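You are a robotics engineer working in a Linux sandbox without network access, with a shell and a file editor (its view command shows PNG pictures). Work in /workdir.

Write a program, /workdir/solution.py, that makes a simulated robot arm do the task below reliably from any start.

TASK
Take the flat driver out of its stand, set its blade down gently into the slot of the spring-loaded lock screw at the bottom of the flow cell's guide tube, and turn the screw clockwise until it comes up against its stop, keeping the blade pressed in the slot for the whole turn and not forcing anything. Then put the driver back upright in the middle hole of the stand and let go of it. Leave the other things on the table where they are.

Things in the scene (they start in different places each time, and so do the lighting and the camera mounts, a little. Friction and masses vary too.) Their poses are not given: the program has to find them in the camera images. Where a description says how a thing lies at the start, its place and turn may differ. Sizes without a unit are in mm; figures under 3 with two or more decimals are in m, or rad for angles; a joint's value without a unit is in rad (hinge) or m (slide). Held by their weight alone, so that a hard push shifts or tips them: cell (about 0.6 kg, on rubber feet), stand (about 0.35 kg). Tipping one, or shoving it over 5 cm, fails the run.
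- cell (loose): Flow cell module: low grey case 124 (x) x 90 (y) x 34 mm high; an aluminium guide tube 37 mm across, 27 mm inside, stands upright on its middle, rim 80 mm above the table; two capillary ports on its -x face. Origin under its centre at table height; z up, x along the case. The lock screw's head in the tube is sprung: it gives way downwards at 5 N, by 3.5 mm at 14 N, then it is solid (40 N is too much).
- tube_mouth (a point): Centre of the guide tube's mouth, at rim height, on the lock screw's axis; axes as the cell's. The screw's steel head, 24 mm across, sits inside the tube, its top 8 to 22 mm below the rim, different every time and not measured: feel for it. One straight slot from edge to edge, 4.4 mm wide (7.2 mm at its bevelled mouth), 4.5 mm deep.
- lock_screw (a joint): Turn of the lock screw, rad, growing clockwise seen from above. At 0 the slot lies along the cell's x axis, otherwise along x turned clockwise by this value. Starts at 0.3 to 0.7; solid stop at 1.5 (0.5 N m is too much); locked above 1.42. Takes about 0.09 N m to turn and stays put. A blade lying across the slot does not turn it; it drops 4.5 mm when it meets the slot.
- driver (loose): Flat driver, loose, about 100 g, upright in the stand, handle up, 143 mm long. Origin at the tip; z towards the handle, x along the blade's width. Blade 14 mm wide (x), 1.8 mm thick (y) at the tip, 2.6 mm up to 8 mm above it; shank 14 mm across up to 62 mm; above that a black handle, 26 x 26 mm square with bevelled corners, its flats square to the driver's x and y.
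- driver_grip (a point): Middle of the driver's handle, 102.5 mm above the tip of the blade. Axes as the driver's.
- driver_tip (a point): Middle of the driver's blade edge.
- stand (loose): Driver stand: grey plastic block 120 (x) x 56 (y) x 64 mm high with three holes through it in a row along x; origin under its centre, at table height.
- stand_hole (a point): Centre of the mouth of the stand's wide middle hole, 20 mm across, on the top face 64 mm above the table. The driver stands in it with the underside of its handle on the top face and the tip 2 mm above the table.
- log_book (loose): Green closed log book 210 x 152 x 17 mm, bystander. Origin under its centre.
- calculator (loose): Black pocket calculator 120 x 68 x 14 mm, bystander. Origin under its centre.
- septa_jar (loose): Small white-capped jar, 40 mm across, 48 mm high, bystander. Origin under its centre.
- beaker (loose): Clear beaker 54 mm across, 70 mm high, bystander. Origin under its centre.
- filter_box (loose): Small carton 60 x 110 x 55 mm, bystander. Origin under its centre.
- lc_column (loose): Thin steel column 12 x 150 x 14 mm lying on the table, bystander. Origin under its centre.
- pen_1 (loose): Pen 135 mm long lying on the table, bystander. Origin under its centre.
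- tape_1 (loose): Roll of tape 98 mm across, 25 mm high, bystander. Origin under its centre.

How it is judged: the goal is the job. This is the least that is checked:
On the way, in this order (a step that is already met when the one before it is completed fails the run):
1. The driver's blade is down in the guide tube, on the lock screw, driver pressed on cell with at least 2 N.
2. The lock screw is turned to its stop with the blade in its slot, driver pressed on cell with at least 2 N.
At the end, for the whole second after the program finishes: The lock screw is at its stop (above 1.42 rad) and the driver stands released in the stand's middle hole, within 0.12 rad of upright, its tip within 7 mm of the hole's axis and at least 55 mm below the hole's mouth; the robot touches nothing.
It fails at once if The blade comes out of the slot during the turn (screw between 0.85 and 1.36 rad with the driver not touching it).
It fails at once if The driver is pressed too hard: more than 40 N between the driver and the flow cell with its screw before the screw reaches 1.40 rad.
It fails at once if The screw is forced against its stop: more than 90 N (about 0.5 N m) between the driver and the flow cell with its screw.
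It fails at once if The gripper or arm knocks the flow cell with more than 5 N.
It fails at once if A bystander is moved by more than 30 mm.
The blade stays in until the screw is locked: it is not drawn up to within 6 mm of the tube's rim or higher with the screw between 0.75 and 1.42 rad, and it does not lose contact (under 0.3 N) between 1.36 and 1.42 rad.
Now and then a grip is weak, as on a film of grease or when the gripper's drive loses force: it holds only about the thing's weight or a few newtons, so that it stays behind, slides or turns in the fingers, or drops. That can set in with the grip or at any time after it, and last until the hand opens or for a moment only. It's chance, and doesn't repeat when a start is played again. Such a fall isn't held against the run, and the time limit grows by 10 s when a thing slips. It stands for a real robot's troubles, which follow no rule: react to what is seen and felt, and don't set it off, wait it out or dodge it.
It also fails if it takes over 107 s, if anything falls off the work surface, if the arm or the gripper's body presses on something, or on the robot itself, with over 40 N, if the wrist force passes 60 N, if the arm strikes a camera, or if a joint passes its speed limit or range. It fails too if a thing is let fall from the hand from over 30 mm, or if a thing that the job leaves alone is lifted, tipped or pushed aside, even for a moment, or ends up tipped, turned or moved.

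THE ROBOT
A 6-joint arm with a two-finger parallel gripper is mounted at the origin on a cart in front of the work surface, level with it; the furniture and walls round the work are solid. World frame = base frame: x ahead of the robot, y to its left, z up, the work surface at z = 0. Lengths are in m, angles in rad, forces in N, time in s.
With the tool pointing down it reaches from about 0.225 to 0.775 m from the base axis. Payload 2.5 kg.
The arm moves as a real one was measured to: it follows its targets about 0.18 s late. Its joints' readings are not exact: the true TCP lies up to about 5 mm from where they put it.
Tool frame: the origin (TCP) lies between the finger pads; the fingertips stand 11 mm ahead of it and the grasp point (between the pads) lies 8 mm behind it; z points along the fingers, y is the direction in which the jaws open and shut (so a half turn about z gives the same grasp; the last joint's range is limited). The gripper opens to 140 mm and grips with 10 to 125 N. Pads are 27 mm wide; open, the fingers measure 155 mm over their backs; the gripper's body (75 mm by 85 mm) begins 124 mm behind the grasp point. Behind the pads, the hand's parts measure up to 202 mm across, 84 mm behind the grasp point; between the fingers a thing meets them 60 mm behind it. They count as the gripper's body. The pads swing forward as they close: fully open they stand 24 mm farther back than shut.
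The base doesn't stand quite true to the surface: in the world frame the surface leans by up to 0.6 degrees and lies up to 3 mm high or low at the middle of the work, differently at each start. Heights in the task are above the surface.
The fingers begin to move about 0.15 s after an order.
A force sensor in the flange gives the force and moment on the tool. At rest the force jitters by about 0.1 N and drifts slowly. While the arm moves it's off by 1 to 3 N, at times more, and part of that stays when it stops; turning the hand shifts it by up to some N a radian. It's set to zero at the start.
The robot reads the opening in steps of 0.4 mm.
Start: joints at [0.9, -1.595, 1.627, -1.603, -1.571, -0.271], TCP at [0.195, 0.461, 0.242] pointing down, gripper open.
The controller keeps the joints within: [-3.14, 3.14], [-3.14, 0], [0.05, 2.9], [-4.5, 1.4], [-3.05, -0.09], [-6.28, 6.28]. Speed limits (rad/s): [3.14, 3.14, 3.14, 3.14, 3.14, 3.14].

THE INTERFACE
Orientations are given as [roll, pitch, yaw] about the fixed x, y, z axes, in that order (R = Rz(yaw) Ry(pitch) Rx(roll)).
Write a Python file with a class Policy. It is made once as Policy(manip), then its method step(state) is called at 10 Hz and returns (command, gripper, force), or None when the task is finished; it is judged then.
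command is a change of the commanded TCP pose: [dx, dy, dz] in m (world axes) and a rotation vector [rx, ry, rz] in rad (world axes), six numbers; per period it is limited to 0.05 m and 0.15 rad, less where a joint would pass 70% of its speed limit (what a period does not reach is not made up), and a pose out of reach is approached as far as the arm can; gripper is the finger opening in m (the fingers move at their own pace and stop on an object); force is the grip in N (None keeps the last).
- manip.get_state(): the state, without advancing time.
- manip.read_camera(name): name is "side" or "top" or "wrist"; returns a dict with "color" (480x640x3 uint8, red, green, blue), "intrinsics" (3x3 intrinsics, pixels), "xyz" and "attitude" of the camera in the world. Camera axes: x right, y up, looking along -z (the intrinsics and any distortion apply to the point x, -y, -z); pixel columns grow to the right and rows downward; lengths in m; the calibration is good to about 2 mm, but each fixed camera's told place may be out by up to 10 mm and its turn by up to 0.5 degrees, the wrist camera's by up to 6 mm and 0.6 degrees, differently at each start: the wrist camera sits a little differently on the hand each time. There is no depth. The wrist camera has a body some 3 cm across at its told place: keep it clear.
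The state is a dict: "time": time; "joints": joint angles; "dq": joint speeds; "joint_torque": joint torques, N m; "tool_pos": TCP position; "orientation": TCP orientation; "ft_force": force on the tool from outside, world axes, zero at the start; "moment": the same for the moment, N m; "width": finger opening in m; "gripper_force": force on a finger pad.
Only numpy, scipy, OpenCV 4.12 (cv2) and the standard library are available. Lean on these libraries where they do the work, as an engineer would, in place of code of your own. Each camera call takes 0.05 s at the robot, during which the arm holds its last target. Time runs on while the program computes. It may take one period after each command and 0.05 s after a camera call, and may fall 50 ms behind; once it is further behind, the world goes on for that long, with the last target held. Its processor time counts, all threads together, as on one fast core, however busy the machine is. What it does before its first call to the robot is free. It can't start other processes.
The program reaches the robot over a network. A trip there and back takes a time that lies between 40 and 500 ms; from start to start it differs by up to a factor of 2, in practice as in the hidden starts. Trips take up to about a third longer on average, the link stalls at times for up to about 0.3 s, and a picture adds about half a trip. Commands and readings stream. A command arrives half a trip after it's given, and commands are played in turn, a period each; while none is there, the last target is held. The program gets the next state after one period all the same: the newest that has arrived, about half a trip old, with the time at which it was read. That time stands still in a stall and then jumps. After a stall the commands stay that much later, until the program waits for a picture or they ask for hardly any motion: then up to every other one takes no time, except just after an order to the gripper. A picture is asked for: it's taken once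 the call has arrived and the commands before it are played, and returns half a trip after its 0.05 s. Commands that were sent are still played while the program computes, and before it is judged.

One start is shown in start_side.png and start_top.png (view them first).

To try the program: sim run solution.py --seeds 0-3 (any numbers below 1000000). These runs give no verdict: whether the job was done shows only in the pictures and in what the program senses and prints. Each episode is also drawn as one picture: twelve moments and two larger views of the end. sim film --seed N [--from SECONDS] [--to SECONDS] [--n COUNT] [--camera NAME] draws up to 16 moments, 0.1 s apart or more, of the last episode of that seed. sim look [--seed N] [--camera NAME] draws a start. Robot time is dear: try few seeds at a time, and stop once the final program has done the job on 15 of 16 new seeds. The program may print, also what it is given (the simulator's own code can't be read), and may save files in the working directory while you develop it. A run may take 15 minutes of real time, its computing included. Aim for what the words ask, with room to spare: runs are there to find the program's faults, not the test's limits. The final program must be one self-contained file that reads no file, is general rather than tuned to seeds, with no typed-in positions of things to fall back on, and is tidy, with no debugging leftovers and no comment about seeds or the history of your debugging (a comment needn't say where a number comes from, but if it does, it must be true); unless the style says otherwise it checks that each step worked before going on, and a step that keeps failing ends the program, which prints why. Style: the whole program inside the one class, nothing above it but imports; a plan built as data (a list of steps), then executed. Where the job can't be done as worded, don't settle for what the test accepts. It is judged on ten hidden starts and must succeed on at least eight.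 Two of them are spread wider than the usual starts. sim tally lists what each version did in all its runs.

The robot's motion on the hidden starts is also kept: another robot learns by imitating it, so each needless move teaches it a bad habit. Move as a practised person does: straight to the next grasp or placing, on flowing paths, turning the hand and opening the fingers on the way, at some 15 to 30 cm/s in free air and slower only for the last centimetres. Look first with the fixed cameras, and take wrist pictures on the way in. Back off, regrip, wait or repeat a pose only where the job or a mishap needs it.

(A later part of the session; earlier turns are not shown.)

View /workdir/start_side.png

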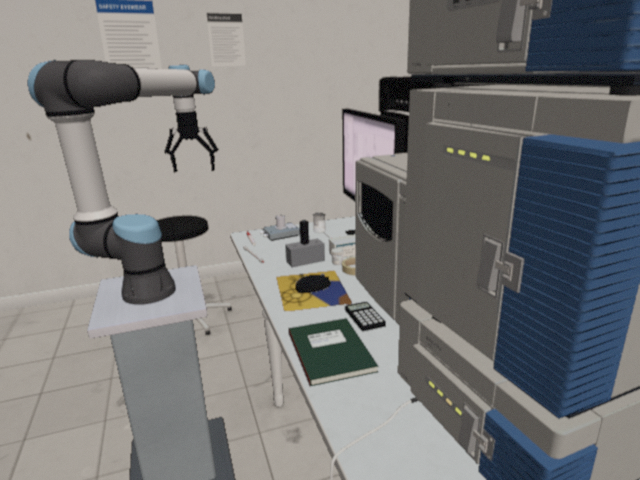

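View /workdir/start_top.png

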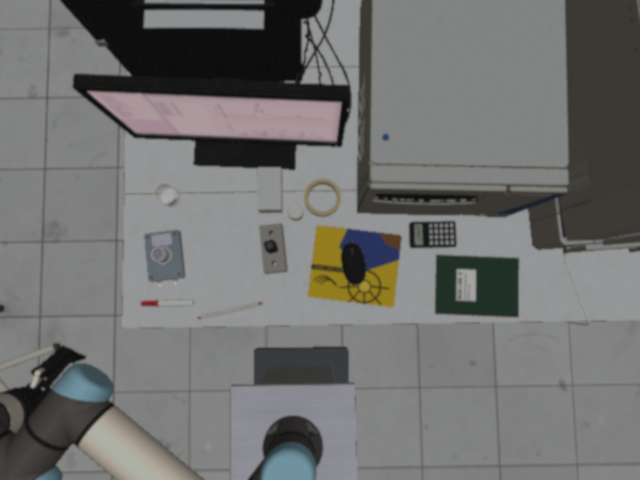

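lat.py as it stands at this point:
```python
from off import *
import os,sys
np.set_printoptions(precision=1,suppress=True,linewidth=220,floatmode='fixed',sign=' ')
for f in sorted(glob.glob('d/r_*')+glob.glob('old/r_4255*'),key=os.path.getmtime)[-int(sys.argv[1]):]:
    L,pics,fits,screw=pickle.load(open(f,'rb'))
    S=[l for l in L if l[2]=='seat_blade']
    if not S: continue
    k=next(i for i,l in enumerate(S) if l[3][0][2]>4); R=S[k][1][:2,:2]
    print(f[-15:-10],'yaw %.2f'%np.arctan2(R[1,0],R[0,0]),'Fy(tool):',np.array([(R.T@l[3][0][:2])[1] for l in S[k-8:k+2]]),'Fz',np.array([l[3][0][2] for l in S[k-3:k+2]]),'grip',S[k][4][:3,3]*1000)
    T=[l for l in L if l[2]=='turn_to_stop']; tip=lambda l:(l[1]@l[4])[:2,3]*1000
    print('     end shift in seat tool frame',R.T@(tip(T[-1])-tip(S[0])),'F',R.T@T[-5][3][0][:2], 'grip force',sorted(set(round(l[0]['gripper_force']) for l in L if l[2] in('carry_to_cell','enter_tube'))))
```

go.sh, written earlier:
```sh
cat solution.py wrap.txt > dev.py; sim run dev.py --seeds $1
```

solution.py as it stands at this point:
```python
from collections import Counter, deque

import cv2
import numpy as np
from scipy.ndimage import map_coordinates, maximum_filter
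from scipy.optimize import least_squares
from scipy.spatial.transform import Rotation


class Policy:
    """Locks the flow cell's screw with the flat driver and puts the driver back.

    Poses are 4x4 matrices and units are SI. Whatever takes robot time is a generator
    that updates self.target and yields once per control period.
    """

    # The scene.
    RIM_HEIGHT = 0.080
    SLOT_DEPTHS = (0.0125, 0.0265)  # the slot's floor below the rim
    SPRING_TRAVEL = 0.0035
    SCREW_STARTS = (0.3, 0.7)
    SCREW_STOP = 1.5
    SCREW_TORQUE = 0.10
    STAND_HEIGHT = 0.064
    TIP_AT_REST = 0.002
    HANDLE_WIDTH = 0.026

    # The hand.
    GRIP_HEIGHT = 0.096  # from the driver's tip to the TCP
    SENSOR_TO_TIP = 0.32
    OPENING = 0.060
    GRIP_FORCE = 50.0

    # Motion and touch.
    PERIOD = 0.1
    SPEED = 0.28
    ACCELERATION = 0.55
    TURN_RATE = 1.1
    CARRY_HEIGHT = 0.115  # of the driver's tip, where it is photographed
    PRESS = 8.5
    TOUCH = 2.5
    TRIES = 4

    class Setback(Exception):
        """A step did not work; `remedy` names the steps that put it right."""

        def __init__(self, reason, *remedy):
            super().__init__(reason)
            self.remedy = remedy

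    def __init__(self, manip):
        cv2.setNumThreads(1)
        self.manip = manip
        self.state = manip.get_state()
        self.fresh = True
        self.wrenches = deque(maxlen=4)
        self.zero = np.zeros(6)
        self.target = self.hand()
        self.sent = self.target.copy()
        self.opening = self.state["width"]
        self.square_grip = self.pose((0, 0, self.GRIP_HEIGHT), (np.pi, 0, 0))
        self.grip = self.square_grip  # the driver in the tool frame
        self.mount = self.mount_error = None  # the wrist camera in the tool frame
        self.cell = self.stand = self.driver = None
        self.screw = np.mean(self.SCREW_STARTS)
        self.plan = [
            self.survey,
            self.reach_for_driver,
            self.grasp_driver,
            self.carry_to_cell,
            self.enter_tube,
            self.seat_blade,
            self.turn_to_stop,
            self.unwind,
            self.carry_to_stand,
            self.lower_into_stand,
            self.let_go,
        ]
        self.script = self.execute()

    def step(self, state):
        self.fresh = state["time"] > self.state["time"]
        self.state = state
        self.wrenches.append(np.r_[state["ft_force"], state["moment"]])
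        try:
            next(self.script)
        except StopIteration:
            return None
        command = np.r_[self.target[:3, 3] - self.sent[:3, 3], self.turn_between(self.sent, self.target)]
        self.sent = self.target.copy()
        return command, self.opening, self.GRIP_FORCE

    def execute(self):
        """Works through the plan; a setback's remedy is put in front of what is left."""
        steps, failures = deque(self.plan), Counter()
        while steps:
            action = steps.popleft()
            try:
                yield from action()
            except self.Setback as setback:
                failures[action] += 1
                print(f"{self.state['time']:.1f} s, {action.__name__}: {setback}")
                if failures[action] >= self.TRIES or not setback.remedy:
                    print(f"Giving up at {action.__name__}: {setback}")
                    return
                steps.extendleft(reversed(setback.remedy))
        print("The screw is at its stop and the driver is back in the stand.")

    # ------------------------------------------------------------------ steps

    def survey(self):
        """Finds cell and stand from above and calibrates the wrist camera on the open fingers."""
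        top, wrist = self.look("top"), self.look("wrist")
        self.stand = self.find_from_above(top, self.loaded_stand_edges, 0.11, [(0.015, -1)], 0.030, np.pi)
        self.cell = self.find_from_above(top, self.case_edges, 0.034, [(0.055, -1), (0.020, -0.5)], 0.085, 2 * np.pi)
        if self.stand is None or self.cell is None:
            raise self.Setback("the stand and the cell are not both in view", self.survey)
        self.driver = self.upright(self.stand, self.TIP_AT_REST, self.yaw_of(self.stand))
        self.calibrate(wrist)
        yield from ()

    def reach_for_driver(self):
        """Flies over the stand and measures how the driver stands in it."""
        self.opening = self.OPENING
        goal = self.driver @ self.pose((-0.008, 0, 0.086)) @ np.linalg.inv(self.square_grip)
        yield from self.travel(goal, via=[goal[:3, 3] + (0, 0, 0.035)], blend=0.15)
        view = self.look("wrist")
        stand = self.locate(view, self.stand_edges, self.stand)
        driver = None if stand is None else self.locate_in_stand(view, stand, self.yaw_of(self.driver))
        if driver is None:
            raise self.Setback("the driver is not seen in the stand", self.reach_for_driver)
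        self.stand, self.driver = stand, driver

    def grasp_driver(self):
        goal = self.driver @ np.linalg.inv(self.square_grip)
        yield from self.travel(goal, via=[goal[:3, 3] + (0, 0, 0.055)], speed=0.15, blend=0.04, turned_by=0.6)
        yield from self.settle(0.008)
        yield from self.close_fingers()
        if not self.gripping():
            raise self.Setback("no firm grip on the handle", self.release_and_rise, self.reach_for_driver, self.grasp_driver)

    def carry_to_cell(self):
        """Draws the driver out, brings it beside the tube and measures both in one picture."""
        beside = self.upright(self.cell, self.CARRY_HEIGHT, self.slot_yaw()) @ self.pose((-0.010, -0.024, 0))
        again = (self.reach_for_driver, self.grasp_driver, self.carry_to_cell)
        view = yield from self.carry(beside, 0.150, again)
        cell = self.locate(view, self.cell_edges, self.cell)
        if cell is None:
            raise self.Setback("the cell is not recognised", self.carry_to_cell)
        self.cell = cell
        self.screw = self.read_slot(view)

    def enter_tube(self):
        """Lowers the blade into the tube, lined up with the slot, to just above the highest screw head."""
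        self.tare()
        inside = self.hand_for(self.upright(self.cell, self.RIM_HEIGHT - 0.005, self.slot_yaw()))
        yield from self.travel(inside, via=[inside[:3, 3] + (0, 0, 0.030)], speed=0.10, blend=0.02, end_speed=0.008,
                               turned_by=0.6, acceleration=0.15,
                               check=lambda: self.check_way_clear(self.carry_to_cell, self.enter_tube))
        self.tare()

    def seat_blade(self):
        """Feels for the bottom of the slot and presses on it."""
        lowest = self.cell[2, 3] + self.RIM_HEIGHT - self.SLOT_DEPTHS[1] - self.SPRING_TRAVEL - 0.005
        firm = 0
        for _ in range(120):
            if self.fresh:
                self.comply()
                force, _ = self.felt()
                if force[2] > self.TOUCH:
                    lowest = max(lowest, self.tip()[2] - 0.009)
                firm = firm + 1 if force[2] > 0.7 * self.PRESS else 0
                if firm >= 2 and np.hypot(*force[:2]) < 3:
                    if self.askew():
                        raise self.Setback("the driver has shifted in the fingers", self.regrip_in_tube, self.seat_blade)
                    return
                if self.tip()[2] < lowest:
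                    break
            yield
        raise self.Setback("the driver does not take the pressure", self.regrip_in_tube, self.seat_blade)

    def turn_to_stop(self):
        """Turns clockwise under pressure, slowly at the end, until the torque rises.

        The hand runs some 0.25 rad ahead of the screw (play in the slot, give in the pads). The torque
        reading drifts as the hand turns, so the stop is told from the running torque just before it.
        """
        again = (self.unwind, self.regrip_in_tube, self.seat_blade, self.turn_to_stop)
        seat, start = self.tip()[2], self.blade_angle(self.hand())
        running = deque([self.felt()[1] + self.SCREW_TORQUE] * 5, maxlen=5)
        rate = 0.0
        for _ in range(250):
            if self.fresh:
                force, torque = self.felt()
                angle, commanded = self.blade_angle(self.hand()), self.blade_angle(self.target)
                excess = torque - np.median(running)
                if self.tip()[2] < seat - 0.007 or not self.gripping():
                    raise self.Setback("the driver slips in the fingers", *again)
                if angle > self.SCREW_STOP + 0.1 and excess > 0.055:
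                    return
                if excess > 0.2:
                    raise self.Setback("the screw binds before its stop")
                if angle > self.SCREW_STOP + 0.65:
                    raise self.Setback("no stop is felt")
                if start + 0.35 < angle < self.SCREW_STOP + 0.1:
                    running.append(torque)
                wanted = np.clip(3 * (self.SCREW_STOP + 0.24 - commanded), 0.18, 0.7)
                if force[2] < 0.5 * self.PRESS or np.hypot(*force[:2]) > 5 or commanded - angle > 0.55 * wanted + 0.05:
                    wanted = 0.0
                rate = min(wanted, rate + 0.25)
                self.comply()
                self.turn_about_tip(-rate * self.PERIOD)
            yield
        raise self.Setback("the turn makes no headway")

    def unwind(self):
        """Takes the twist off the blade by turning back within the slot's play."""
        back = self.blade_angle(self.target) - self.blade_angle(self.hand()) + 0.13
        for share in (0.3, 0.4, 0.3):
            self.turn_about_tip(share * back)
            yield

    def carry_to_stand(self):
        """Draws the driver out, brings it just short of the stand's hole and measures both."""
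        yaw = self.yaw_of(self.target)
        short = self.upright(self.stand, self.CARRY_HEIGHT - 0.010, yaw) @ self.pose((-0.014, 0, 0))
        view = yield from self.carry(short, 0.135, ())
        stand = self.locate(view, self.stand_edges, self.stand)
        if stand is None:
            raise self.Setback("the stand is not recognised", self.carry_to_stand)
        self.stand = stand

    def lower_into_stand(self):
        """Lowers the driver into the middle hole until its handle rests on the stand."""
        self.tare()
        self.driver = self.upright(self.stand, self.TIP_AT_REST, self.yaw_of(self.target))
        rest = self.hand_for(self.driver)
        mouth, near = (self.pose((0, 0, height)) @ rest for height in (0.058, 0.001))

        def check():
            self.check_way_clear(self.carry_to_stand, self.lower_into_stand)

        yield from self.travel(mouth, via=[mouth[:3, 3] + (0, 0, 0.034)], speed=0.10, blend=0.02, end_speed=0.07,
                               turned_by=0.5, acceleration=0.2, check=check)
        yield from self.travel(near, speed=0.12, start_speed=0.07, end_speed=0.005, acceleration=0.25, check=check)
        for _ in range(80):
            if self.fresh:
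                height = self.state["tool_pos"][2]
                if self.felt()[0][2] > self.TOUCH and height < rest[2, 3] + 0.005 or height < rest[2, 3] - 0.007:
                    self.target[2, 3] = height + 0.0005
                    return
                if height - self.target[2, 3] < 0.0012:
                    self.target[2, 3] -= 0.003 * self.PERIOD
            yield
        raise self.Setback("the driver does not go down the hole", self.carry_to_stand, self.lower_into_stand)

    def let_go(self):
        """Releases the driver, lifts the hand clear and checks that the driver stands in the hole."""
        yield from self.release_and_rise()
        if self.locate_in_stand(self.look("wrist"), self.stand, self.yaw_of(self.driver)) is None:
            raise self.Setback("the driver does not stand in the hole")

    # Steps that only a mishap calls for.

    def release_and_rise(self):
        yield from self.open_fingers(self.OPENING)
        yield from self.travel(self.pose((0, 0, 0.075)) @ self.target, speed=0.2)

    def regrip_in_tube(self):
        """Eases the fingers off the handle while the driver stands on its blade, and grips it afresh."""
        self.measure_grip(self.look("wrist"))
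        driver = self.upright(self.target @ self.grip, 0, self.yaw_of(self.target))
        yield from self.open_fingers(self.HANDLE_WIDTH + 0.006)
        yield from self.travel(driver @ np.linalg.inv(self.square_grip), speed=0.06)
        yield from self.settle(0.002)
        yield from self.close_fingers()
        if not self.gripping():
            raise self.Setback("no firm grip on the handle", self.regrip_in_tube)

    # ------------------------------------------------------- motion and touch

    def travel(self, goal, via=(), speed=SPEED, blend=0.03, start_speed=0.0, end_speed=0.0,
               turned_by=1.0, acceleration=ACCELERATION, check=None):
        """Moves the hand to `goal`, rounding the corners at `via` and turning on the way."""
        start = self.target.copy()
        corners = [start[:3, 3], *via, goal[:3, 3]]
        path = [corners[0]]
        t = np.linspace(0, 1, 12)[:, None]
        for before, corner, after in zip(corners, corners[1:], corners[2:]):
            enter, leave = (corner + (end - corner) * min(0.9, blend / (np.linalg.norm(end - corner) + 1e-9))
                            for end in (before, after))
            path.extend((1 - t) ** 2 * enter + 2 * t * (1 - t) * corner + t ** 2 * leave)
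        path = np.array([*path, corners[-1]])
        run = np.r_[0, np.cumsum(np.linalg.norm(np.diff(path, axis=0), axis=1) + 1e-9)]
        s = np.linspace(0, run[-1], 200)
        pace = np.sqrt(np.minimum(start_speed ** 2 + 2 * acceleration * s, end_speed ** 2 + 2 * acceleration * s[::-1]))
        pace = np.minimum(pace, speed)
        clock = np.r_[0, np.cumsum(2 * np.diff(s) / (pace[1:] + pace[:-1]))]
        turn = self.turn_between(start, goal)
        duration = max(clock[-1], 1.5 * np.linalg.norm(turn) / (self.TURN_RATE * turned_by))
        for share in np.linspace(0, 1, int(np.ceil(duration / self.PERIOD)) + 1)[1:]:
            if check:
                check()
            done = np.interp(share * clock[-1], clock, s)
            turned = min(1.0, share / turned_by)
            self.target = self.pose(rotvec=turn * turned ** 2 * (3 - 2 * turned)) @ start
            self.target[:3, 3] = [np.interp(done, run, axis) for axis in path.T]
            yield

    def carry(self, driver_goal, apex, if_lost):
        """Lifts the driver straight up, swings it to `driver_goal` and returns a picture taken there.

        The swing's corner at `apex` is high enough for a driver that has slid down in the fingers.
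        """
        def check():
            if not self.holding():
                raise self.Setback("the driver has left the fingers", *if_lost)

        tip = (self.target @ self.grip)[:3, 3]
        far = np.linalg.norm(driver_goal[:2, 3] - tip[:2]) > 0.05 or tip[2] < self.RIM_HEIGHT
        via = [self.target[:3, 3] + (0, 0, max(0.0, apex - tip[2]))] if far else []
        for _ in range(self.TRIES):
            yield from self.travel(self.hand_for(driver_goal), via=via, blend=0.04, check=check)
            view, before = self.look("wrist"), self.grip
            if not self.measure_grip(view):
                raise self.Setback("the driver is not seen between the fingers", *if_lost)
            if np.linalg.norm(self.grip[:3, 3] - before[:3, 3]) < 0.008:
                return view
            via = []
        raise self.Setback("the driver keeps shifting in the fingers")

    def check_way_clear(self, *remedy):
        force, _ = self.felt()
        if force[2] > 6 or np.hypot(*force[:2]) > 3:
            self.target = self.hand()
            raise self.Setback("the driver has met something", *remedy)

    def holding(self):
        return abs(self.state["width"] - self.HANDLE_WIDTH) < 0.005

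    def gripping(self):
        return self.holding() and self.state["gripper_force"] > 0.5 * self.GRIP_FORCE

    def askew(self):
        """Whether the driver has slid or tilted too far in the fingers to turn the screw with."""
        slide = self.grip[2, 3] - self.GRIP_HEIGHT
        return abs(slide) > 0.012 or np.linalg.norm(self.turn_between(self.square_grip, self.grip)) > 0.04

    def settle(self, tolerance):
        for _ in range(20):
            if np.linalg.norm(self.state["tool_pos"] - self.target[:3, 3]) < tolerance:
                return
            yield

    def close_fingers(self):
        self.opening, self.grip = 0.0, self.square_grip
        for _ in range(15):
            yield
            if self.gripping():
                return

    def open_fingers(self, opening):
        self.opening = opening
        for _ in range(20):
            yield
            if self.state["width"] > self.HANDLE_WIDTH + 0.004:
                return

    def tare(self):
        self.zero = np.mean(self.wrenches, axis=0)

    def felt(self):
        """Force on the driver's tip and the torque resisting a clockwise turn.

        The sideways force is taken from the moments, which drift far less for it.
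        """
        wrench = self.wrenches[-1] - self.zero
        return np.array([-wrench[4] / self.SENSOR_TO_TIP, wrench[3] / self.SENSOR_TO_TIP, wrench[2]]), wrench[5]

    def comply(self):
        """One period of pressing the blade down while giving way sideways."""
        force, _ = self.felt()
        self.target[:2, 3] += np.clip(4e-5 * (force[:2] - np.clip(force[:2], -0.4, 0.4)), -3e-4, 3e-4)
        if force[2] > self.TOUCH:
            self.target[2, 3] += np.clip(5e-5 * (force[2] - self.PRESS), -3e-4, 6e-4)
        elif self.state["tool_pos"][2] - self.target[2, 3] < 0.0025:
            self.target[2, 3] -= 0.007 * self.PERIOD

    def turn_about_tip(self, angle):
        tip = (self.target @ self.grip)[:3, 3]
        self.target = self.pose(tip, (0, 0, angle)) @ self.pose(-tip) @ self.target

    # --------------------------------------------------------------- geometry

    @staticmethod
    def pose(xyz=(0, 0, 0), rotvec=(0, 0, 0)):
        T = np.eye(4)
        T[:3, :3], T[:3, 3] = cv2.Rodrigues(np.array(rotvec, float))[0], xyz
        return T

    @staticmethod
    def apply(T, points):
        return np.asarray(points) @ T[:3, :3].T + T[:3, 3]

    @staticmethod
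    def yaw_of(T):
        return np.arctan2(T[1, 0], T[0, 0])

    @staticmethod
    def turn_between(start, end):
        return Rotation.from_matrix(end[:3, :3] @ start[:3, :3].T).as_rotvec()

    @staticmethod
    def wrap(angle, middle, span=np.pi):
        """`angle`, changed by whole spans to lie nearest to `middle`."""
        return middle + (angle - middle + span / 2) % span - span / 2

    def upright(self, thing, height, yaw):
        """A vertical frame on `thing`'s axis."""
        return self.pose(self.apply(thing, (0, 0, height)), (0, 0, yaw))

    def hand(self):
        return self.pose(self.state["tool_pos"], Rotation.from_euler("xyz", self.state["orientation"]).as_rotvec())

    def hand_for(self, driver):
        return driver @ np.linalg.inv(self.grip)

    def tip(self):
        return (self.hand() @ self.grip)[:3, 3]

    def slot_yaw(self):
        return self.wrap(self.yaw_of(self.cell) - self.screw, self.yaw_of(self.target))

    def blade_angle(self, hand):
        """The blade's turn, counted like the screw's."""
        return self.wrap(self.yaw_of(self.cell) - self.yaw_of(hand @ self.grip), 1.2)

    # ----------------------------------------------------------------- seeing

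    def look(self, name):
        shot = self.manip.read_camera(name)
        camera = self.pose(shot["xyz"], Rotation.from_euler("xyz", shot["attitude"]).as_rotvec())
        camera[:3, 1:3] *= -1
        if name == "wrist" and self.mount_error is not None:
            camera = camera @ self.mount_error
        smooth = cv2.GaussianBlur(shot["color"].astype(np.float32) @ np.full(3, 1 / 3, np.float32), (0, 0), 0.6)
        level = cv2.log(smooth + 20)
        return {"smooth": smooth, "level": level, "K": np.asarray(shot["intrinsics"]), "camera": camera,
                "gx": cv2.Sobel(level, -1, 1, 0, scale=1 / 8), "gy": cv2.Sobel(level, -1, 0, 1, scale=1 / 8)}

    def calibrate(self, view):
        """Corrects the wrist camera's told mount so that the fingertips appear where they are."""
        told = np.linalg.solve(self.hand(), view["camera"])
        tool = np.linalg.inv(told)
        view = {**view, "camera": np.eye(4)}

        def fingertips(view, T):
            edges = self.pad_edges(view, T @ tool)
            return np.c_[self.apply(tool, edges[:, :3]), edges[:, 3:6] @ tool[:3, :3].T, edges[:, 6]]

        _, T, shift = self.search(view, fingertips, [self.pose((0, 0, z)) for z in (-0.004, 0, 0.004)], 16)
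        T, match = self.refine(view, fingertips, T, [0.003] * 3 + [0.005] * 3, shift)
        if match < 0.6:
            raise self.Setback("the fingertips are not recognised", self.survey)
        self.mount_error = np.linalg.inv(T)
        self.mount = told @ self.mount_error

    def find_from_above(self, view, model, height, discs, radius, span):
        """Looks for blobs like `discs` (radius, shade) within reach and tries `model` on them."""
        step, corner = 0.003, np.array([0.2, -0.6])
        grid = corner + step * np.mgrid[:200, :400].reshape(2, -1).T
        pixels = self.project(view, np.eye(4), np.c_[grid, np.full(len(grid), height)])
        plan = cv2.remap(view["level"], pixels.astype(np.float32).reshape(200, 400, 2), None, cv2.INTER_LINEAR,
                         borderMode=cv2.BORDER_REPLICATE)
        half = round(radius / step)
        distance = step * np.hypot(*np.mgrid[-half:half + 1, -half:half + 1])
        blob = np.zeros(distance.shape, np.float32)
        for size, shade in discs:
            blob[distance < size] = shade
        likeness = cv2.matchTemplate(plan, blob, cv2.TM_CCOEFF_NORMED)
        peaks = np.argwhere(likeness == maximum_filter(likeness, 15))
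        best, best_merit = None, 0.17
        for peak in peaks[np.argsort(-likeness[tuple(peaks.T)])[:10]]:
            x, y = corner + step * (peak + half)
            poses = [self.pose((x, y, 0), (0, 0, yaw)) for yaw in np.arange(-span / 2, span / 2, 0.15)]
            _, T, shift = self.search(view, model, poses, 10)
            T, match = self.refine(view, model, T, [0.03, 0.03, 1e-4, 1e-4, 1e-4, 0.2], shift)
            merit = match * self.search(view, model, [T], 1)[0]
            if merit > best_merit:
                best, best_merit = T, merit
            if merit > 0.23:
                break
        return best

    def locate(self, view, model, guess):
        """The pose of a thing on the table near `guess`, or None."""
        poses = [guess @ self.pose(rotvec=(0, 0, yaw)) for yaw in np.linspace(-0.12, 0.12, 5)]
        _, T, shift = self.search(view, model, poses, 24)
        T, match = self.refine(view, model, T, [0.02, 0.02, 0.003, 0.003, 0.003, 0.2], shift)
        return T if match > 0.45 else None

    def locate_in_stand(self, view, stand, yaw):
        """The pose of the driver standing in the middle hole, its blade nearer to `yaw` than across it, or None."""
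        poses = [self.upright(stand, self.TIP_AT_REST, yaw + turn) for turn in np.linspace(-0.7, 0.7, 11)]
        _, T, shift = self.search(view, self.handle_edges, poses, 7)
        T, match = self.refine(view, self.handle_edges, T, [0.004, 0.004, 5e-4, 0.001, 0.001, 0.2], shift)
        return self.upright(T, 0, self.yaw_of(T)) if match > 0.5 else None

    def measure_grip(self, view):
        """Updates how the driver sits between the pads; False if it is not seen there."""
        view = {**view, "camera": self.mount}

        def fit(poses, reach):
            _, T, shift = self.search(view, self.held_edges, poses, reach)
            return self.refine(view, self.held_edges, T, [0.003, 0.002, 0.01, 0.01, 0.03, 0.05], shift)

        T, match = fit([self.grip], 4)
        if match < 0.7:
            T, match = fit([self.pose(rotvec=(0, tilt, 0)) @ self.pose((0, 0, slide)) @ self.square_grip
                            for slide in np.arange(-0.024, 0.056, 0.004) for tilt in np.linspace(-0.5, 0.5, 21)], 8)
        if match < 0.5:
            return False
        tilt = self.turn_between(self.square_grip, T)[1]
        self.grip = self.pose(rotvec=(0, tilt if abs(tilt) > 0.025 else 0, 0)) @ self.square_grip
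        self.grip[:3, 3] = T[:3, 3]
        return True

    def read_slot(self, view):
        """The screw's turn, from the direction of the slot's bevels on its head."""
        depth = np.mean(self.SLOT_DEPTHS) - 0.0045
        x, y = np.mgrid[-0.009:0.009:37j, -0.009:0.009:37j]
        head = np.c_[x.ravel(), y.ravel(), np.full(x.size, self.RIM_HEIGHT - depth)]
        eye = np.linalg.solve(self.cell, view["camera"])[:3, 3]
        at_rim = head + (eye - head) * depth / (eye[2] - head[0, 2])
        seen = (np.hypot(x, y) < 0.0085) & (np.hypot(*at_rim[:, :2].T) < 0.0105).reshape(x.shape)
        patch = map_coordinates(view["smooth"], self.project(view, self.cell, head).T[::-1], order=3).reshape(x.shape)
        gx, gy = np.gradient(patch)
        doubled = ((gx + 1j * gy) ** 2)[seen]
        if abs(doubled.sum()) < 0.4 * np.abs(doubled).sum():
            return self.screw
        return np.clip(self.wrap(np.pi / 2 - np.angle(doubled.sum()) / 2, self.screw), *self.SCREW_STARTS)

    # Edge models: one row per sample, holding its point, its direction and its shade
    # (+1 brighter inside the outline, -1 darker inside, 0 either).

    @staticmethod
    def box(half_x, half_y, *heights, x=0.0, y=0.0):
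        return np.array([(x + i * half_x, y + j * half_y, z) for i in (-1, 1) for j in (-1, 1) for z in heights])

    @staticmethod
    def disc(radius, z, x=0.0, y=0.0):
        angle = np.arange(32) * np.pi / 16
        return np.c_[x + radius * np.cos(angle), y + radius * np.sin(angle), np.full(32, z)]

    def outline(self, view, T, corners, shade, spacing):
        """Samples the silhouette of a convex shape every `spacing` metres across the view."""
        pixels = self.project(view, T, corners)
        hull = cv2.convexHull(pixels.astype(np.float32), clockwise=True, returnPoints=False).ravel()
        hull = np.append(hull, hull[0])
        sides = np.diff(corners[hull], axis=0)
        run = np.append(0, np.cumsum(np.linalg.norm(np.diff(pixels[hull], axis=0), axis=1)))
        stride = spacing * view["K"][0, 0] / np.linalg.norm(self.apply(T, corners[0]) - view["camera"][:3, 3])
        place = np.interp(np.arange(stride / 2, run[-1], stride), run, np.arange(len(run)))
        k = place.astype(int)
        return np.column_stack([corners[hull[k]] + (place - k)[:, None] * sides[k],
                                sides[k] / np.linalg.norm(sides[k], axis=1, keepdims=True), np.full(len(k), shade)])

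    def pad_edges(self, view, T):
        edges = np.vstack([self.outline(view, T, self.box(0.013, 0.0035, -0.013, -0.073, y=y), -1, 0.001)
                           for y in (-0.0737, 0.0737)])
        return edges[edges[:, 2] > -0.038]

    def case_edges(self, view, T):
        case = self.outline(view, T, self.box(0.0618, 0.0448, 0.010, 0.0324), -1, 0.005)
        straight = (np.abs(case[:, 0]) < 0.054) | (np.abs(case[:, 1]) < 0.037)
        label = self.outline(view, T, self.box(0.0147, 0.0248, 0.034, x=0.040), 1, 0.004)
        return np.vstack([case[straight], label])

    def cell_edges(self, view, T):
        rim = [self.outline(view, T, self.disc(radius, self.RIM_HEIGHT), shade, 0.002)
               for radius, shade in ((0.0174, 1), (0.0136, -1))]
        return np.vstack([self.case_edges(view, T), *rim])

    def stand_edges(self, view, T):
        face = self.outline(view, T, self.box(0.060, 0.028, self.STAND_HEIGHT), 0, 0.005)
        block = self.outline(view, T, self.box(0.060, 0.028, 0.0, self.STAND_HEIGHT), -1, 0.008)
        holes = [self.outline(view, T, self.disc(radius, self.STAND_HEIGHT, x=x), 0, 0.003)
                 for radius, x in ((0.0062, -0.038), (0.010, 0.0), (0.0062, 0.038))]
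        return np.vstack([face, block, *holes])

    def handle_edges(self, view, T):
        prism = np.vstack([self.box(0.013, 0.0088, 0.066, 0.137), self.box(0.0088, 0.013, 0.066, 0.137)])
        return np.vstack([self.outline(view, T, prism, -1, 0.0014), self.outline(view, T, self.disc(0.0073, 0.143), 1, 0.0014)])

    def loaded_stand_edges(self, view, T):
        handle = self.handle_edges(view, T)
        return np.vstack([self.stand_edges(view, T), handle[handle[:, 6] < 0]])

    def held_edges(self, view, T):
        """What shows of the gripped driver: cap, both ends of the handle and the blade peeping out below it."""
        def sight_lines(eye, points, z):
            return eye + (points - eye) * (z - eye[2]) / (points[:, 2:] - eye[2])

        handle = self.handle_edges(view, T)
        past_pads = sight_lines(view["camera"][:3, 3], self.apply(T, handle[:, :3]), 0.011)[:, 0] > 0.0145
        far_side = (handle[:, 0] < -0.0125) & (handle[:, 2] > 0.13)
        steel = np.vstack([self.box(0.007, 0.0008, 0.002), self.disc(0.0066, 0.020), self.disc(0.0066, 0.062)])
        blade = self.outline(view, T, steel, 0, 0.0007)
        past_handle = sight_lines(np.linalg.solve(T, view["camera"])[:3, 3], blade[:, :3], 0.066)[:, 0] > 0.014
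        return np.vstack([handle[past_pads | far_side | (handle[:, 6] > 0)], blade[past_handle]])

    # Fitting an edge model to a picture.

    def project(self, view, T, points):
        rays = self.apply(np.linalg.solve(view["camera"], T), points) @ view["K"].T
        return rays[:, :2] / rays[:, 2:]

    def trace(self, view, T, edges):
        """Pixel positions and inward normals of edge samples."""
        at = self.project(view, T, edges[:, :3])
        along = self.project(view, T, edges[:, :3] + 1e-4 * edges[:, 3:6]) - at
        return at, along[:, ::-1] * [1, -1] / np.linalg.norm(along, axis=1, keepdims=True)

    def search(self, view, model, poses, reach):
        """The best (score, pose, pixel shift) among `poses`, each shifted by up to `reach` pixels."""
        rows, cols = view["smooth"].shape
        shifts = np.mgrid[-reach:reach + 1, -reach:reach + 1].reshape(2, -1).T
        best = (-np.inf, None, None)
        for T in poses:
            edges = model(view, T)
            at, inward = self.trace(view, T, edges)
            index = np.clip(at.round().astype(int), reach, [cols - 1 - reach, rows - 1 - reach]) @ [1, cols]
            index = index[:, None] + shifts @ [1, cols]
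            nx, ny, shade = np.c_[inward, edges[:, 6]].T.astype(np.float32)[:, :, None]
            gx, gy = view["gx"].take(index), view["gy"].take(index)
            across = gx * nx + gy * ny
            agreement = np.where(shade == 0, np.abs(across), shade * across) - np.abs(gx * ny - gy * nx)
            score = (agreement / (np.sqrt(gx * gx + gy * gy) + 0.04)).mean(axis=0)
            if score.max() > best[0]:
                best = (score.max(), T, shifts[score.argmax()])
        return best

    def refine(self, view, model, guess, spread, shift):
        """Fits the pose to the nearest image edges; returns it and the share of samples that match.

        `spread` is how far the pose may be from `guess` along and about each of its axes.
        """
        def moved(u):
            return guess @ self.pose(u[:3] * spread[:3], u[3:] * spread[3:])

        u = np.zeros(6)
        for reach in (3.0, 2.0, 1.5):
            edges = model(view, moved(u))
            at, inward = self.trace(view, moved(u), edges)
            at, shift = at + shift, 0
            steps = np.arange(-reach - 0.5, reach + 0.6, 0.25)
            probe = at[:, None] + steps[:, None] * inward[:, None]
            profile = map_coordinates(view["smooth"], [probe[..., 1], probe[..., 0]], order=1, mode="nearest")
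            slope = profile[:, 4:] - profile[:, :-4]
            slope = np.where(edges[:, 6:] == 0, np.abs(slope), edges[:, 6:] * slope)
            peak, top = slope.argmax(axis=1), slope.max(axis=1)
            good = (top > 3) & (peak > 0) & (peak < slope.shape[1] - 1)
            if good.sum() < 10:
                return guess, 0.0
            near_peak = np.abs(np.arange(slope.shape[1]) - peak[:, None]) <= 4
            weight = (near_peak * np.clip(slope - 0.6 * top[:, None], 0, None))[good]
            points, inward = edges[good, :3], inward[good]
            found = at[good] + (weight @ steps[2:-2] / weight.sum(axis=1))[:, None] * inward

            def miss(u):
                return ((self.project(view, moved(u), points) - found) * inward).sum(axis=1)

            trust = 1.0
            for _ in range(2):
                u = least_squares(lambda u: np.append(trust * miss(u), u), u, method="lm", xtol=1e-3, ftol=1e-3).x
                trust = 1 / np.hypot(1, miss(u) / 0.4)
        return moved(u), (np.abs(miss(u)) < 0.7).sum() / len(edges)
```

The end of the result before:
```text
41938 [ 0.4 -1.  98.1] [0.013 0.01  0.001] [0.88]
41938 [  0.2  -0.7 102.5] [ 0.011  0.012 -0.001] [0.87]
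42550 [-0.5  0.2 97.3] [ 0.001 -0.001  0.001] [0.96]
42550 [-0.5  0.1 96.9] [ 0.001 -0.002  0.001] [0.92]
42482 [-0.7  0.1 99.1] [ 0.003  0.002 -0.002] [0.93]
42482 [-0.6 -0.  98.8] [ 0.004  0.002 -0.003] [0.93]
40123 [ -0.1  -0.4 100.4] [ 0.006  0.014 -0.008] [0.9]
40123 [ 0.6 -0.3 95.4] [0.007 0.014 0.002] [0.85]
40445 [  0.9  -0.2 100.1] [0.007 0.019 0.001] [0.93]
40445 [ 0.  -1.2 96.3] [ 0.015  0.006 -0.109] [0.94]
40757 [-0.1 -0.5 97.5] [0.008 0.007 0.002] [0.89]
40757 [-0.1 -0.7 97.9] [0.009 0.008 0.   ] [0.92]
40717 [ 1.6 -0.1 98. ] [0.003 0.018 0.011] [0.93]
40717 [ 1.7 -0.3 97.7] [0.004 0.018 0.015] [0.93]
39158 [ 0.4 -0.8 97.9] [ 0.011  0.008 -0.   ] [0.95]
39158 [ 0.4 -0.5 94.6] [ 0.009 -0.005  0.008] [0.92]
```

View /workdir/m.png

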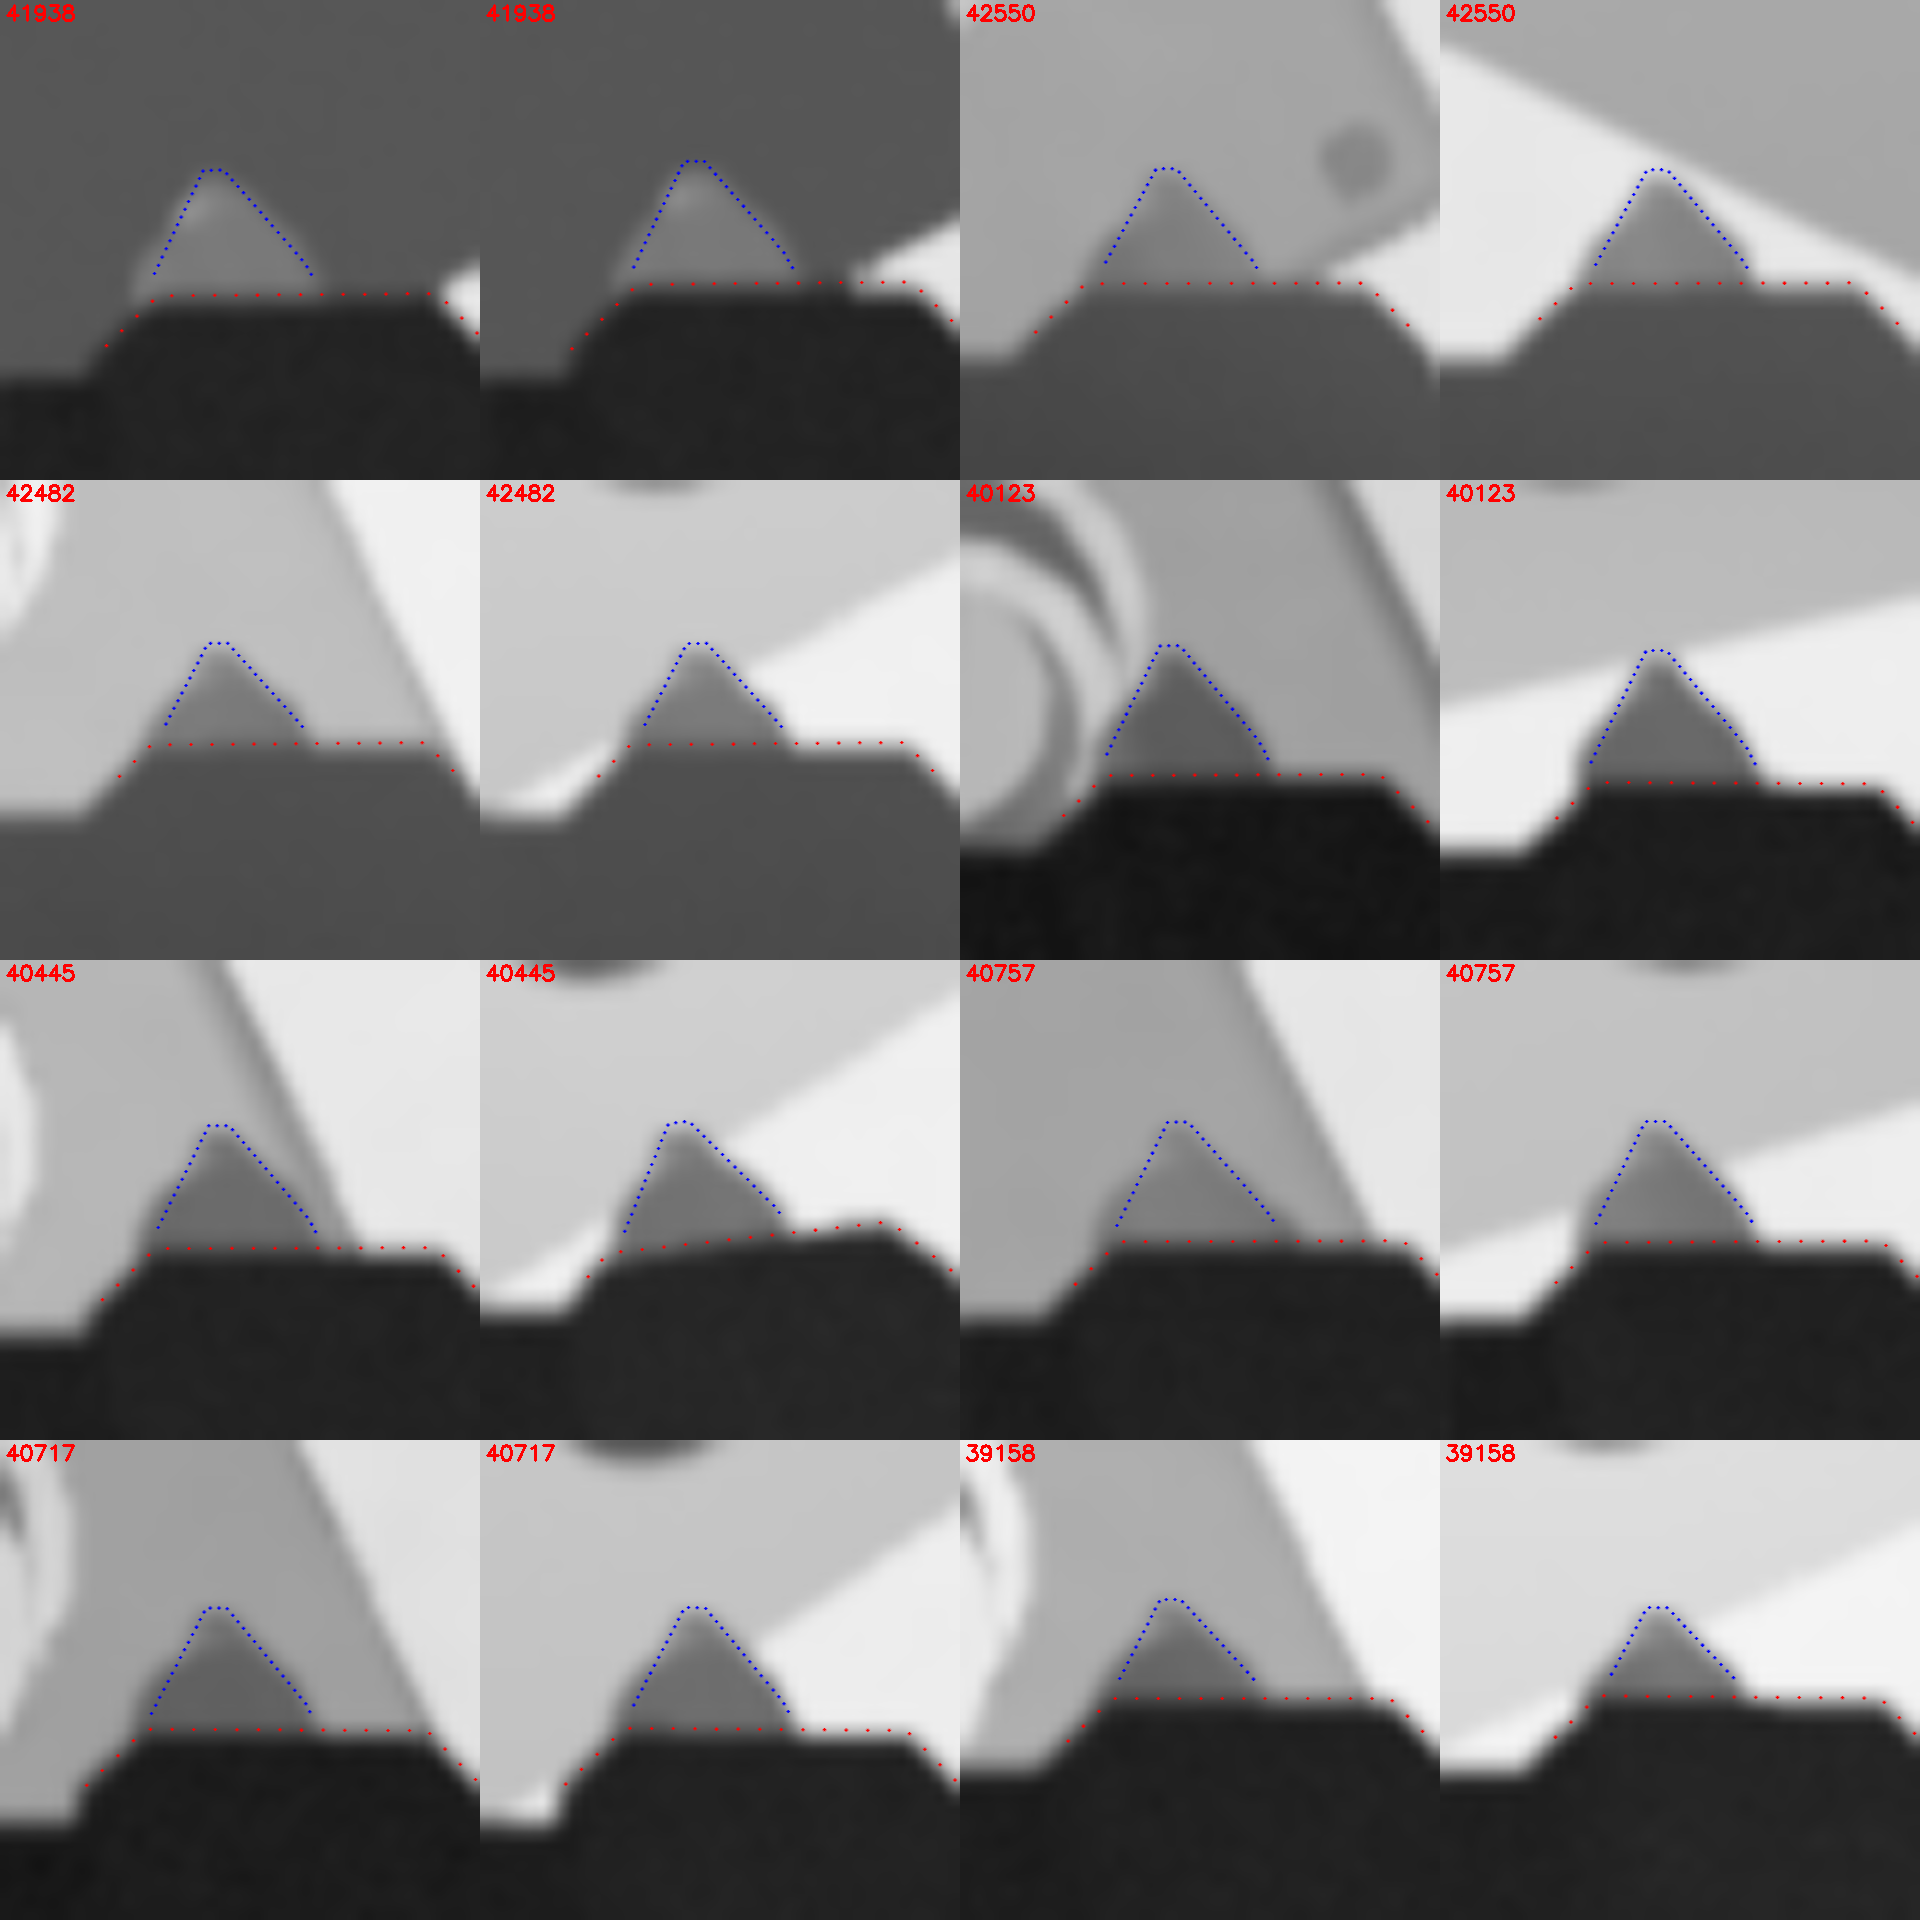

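```bash
cd /workdir; python3 - <<'E'
s=open('solution.py').read()
def sub(a,b,n=1):
    global s
    assert s.count(a)==n,(a,s.count(a)); s=s.replace(a,b)
sub('self.disc(0.0066, 0.020), self.disc(0.0066, 0.062)','self.disc(0.007, 0.019), self.disc(0.007, 0.062)')
sub('abs(tilt) > 0.025','abs(tilt) > 0.04')
sub('''        self.stand, self.driver = stand, driver
''','''        self.cell[:3, 3] += stand[:3, 3] - self.stand[:3, 3]  # the top camera's error is common to both
        self.stand, self.driver = stand, driver
''')
open('solution.py','w').write(s)
E
mv d/r_* old; sh go.sh 8-15 | grep -v drawn; python3 sm.py 8; python3 lat.py 8
```

```text
seed 8: ran (22.55 s, 0.24 s of it while the program computed)
  peaks (forces smoothed over 0.04 s; joint_speed as a share of its limit): {'wrist_N': 9.75, 'joint_speed': 0.22}
  printed:
    The screw is at its stop and the driver is back in the stand.
    log 39639_22839 screw 0.65 loade:0.65 case_:0.95 finge:1.00 stand:0.83 handl:0.99 held_:0.98 cell_:0.87 held_:0.99 stand:0.81 handl:0.96
seed 9: ran (20.97 s, 0.23 s of it while the program computed)
  peaks (forces smoothed over 0.04 s; joint_speed as a share of its limit): {'wrist_N': 8.53, 'joint_speed': 0.44}
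  printed:
    The screw is at its stop and the driver is back in the stand.
    log 40022_22838 screw 0.40 loade:0.73 case_:0.31 case_:0.96 finge:1.00 stand:0.77 handl:0.99 held_:0.97 cell_:0.87 held_:0.95 stand:0.92 handl:0.82
seed 10: ran (22.06 s, 0.31 s of it while the program computed)
  peaks (forces smoothed over 0.04 s; joint_speed as a share of its limit): {'wrist_N': 9.42, 'joint_speed': 0.4}
  printed:
    The screw is at its stop and the driver is back in the stand.
    log 41525_22836 screw 0.41 loade:0.70 case_:0.29 case_:0.33 case_:0.94 finge:1.00 stand:0.86 handl:0.93 held_:0.95 cell_:0.87 held_:0.94 stand:0.84 handl:0.96
seed 11: ran (23.37 s, 0.28 s of it while the program computed)
  peaks (forces smoothed over 0.04 s; joint_speed as a share of its limit): {'wrist_N': 15.19, 'joint_speed': 0.25}
  printed:
    The screw is at its stop and the driver is back in the stand.
    log 38598_22839 screw 0.66 loade:0.67 case_:0.95 finge:1.00 stand:0.84 handl:1.00 held_:0.88 cell_:0.89 held_:0.98 stand:0.80 handl:1.00
seed 12: ran (26.38 s, 0.24 s of it while the program computed)
  peaks (forces smoothed over 0.04 s; joint_speed as a share of its limit): {'wrist_N': 7.53, 'joint_speed': 0.32}
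  printed:
    5.6 s, carry_to_cell: the driver has left the fingers
    The screw is at its stop and the driver is back in the stand.
    log 38634_22924 screw 0.46 loade:0.65 case_:0.30 case_:0.33 case_:0.33 case_:0.91 finge:1.00 stand:0.84 handl:0.99 stand:0.84 handl:0.97 held_:0.92 cell_:0.92 held_:0.93 stand:0.86 handl:1.00
seed 13: ran (21.42 s, 0.2 s of it while the program computed)
  peaks (forces smoothed over 0.04 s; joint_speed as a share of its limit): {'wrist_N': 11.52, 'joint_speed': 0.42}
  printed:
    The screw is at its stop and the driver is back in the stand.
    log 42547_22893 screw 0.39 loade:0.71 case_:0.89 finge:1.00 stand:0.65 handl:0.89 held_:0.94 cell_:0.90 held_:0.92 stand:0.89 handl:0.98
seed 14: ran (23.18 s, 0.22 s of it while the program computed)
  peaks (forces smoothed over 0.04 s; joint_speed as a share of its limit): {'wrist_N': 14.45, 'joint_speed': 0.25}
  printed:
    The screw is at its stop and the driver is back in the stand.
    log 38538_22891 screw 0.57 loade:0.83 case_:0.93 finge:1.00 stand:0.67 handl:0.84 held_:0.97 cell_:0.93 held_:0.97 stand:0.83 handl:0.96
seed 15: ran (22.79 s, 0.2 s of it while the program computed)
  peaks (forces smoothed over 0.04 s; joint_speed as a share of its limit): {'wrist_N': 10.59, 'joint_speed': 0.22}
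  printed:
    The screw is at its stop and the driver is back in the stand.
    log 39611_22894 screw 0.37 loade:0.73 case_:0.91 finge:1.00 stand:0.81 handl:0.71 held_:0.93 cell_:0.77 held_:0.99 stand:0.80 handl:0.88
8 run
41525 screw 0.41 Fz 7.8..9.2 lat 2.6 amax 1.79 tq peak 0.17 run 0.11 depth 24.0 shift [-1.1  0.2 -0.4] place 10.0 held [-0.5 -0.4 98.0] [-0.4 -0.5 97.7] relyaw -0.04 end [0.2 0.4]
      grasp z 98.6 contact z 98.8 stand z [0.6, -0.3] cell z 1.3
40022 screw 0.40 Fz 6.9..9.2 lat 2.8 amax 1.80 tq peak 0.15 run 0.10 depth 9.8 shift [-2.4 -0.5 -0.7] place 8.9 held [ -1.0   0.1 103.4] [ -1.1   0.0 103.9] relyaw 0.16 end [0.7 0.9]
      grasp z 97.2 contact z 100.7 stand z [-0.7, -3.5] cell z -2.8
38598 screw 0.66 Fz 7.9..9.5 lat 2.8 amax 1.79 tq peak 0.15 run 0.11 depth 28.7 shift [-0.5 -0.5  0.6] place 16.0 held [ 0.3  0.6 95.2] [ 0.4  0.1 96.7] relyaw 0.21 end [-0.3  1.1]
      grasp z 91.6 contact z 91.7 stand z [-6.4, -5.9] cell z -5.6
39639 screw 0.65 Fz 7.0..9.6 lat 2.8 amax 1.76 tq peak 0.13 run 0.09 depth 22.9 shift [-0.7 -0.6 -0.4] place 11.0 held [-0.4 -0.0 98.2] [-0.5 -0.1 99.1] relyaw -0.18 end [-0.1  0.2]
      grasp z 95.3 contact z 95.5 stand z [-2.5, -2.4] cell z -2.2
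38538 screw 0.57 Fz 7.5..10.0 lat 2.8 amax 1.77 tq peak 0.14 run 0.09 depth 20.8 shift [ 0.0 -0.9 -0.6] place 14.6 held [  0.5   0.0 100.9] [ 0.5 -0.1 99.7] relyaw 0.13 end [-0.1  0.9]
      grasp z 96.3 contact z 96.4 stand z [-1.8, -2.9] cell z -0.9
42547 screw 0.39 Fz 7.6..9.8 lat 2.6 amax 1.77 tq peak 0.13 run 0.09 depth 12.3 shift [-2.0 -0.6 -0.5] place 12.4 held [ -0.6  -0.1 101.1] [ -0.7  -0.0 101.0] relyaw -0.04 end [0.7 0.7]
      grasp z 100.2 contact z 100.4 stand z [2.2, -1.7] cell z 0.0
39611 screw 0.37 Fz 6.9..9.4 lat 3.5 amax 1.80 tq peak 0.16 run 0.11 depth 22.0 shift [-0.1  1.2  0.2] place 11.5 held [-0.2 -0.8 97.6] [-0.1 -1.0 96.7] relyaw -0.13 end [-1.8 -0.1]
      grasp z 93.6 contact z 93.9 stand z [-4.3, -4.4] cell z -2.4
38634 screw 0.46 Fz 7.6..9.4 lat 2.5 amax 1.78 tq peak 0.13 run 0.10 depth 25.7 shift [ 0.5 -0.5 -0.2] place 8.6 held [ 0.7  0.0 99.3] [ 0.6  0.0 99.6] relyaw -0.15 end [0.1 0.9]
      grasp z 97.3 contact z 97.5 stand z [-0.6, -0.7, -2.1] cell z -0.0
41525 yaw -0.73 Fy(tool): [ 0.1  0.1  0.0  0.2  0.1  0.1  0.1  0.1  1.4  1.9] Fz [ 1.1  0.7  0.2  5.1  6.1] grip [-0.5 -0.4 98.0]
     end shift in seat tool frame [-0.3  0.7] F [-0.1  0.4] grip force [49]
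40022 yaw -0.79 Fy(tool): [ 0.1  0.1  0.1  0.1  0.1  0.1  0.1  0.1  0.9  1.6] Fz [ 0.1  0.3  0.6  4.3  6.6] grip [ -1.0   0.1 103.4]
     end shift in seat tool frame [-0.6  1.3] F [-0.7  0.4] grip force [49, 54, 55]
38598 yaw -0.57 Fy(tool): [ 0.1  0.1  0.1  0.1  0.9  1.6  2.3  3.0  4.2  4.3] Fz [ 0.8  0.9  1.6  5.6  6.5] grip [  0.3   0.6  95.2]
     end shift in seat tool frame [-1.0  1.6] F [-1.0 -0.9] grip force [49]
39639 yaw -0.39 Fy(tool): [ 0.1  0.1  0.1  0.1  0.1  0.1  0.1  0.7  1.1  1.4] Fz [ 0.3 -0.2  3.0  4.9  6.3] grip [-0.4 -0.0 98.2]
     end shift in seat tool frame [-0.3  0.8] F [-0.3 -0.1] grip force [49]
38538 yaw -0.25 Fy(tool): [ 0.1  0.1  0.1  0.1  0.1  0.1  0.1  0.1  1.1  1.3] Fz [ 0.1 -0.3 -0.1  4.8  6.5] grip [   0.5    0.0  100.9]
     end shift in seat tool frame [-0.3  1.5] F [-0.1  1.0] grip force [49]
42547 yaw -0.60 Fy(tool): [ 0.1  0.0  0.1  0.0  0.0  0.1  0.0  0.0  1.2  1.6] Fz [ 0.3  0.1 -0.3  4.6  6.1] grip [ -0.6  -0.1 101.1]
     end shift in seat tool frame [-1.0  1.3] F [-1.1  0.9] grip force [49, 50]
39611 yaw -0.20 Fy(tool): [ 0.1  0.1  0.1  0.7  2.3  3.3  4.0  4.6  5.1  5.2] Fz [ 0.9  1.5  1.5  4.0  6.0] grip [-0.2 -0.8 97.6]
     end shift in seat tool frame [ 0.6  0.7] F [ 1.1 -0.8] grip force [49]
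38634 yaw -0.75 Fy(tool): [ 0.2  0.2  0.1  0.1  0.2  0.1  0.1  0.1  1.0  1.6] Fz [ 0.2  0.7  0.5  4.3  5.7] grip [  0.7   0.0  99.3]
     end shift in seat tool frame [-0.0  1.0] F [ 0.9  0.4] grip force [2, 3, 27, 49]
```

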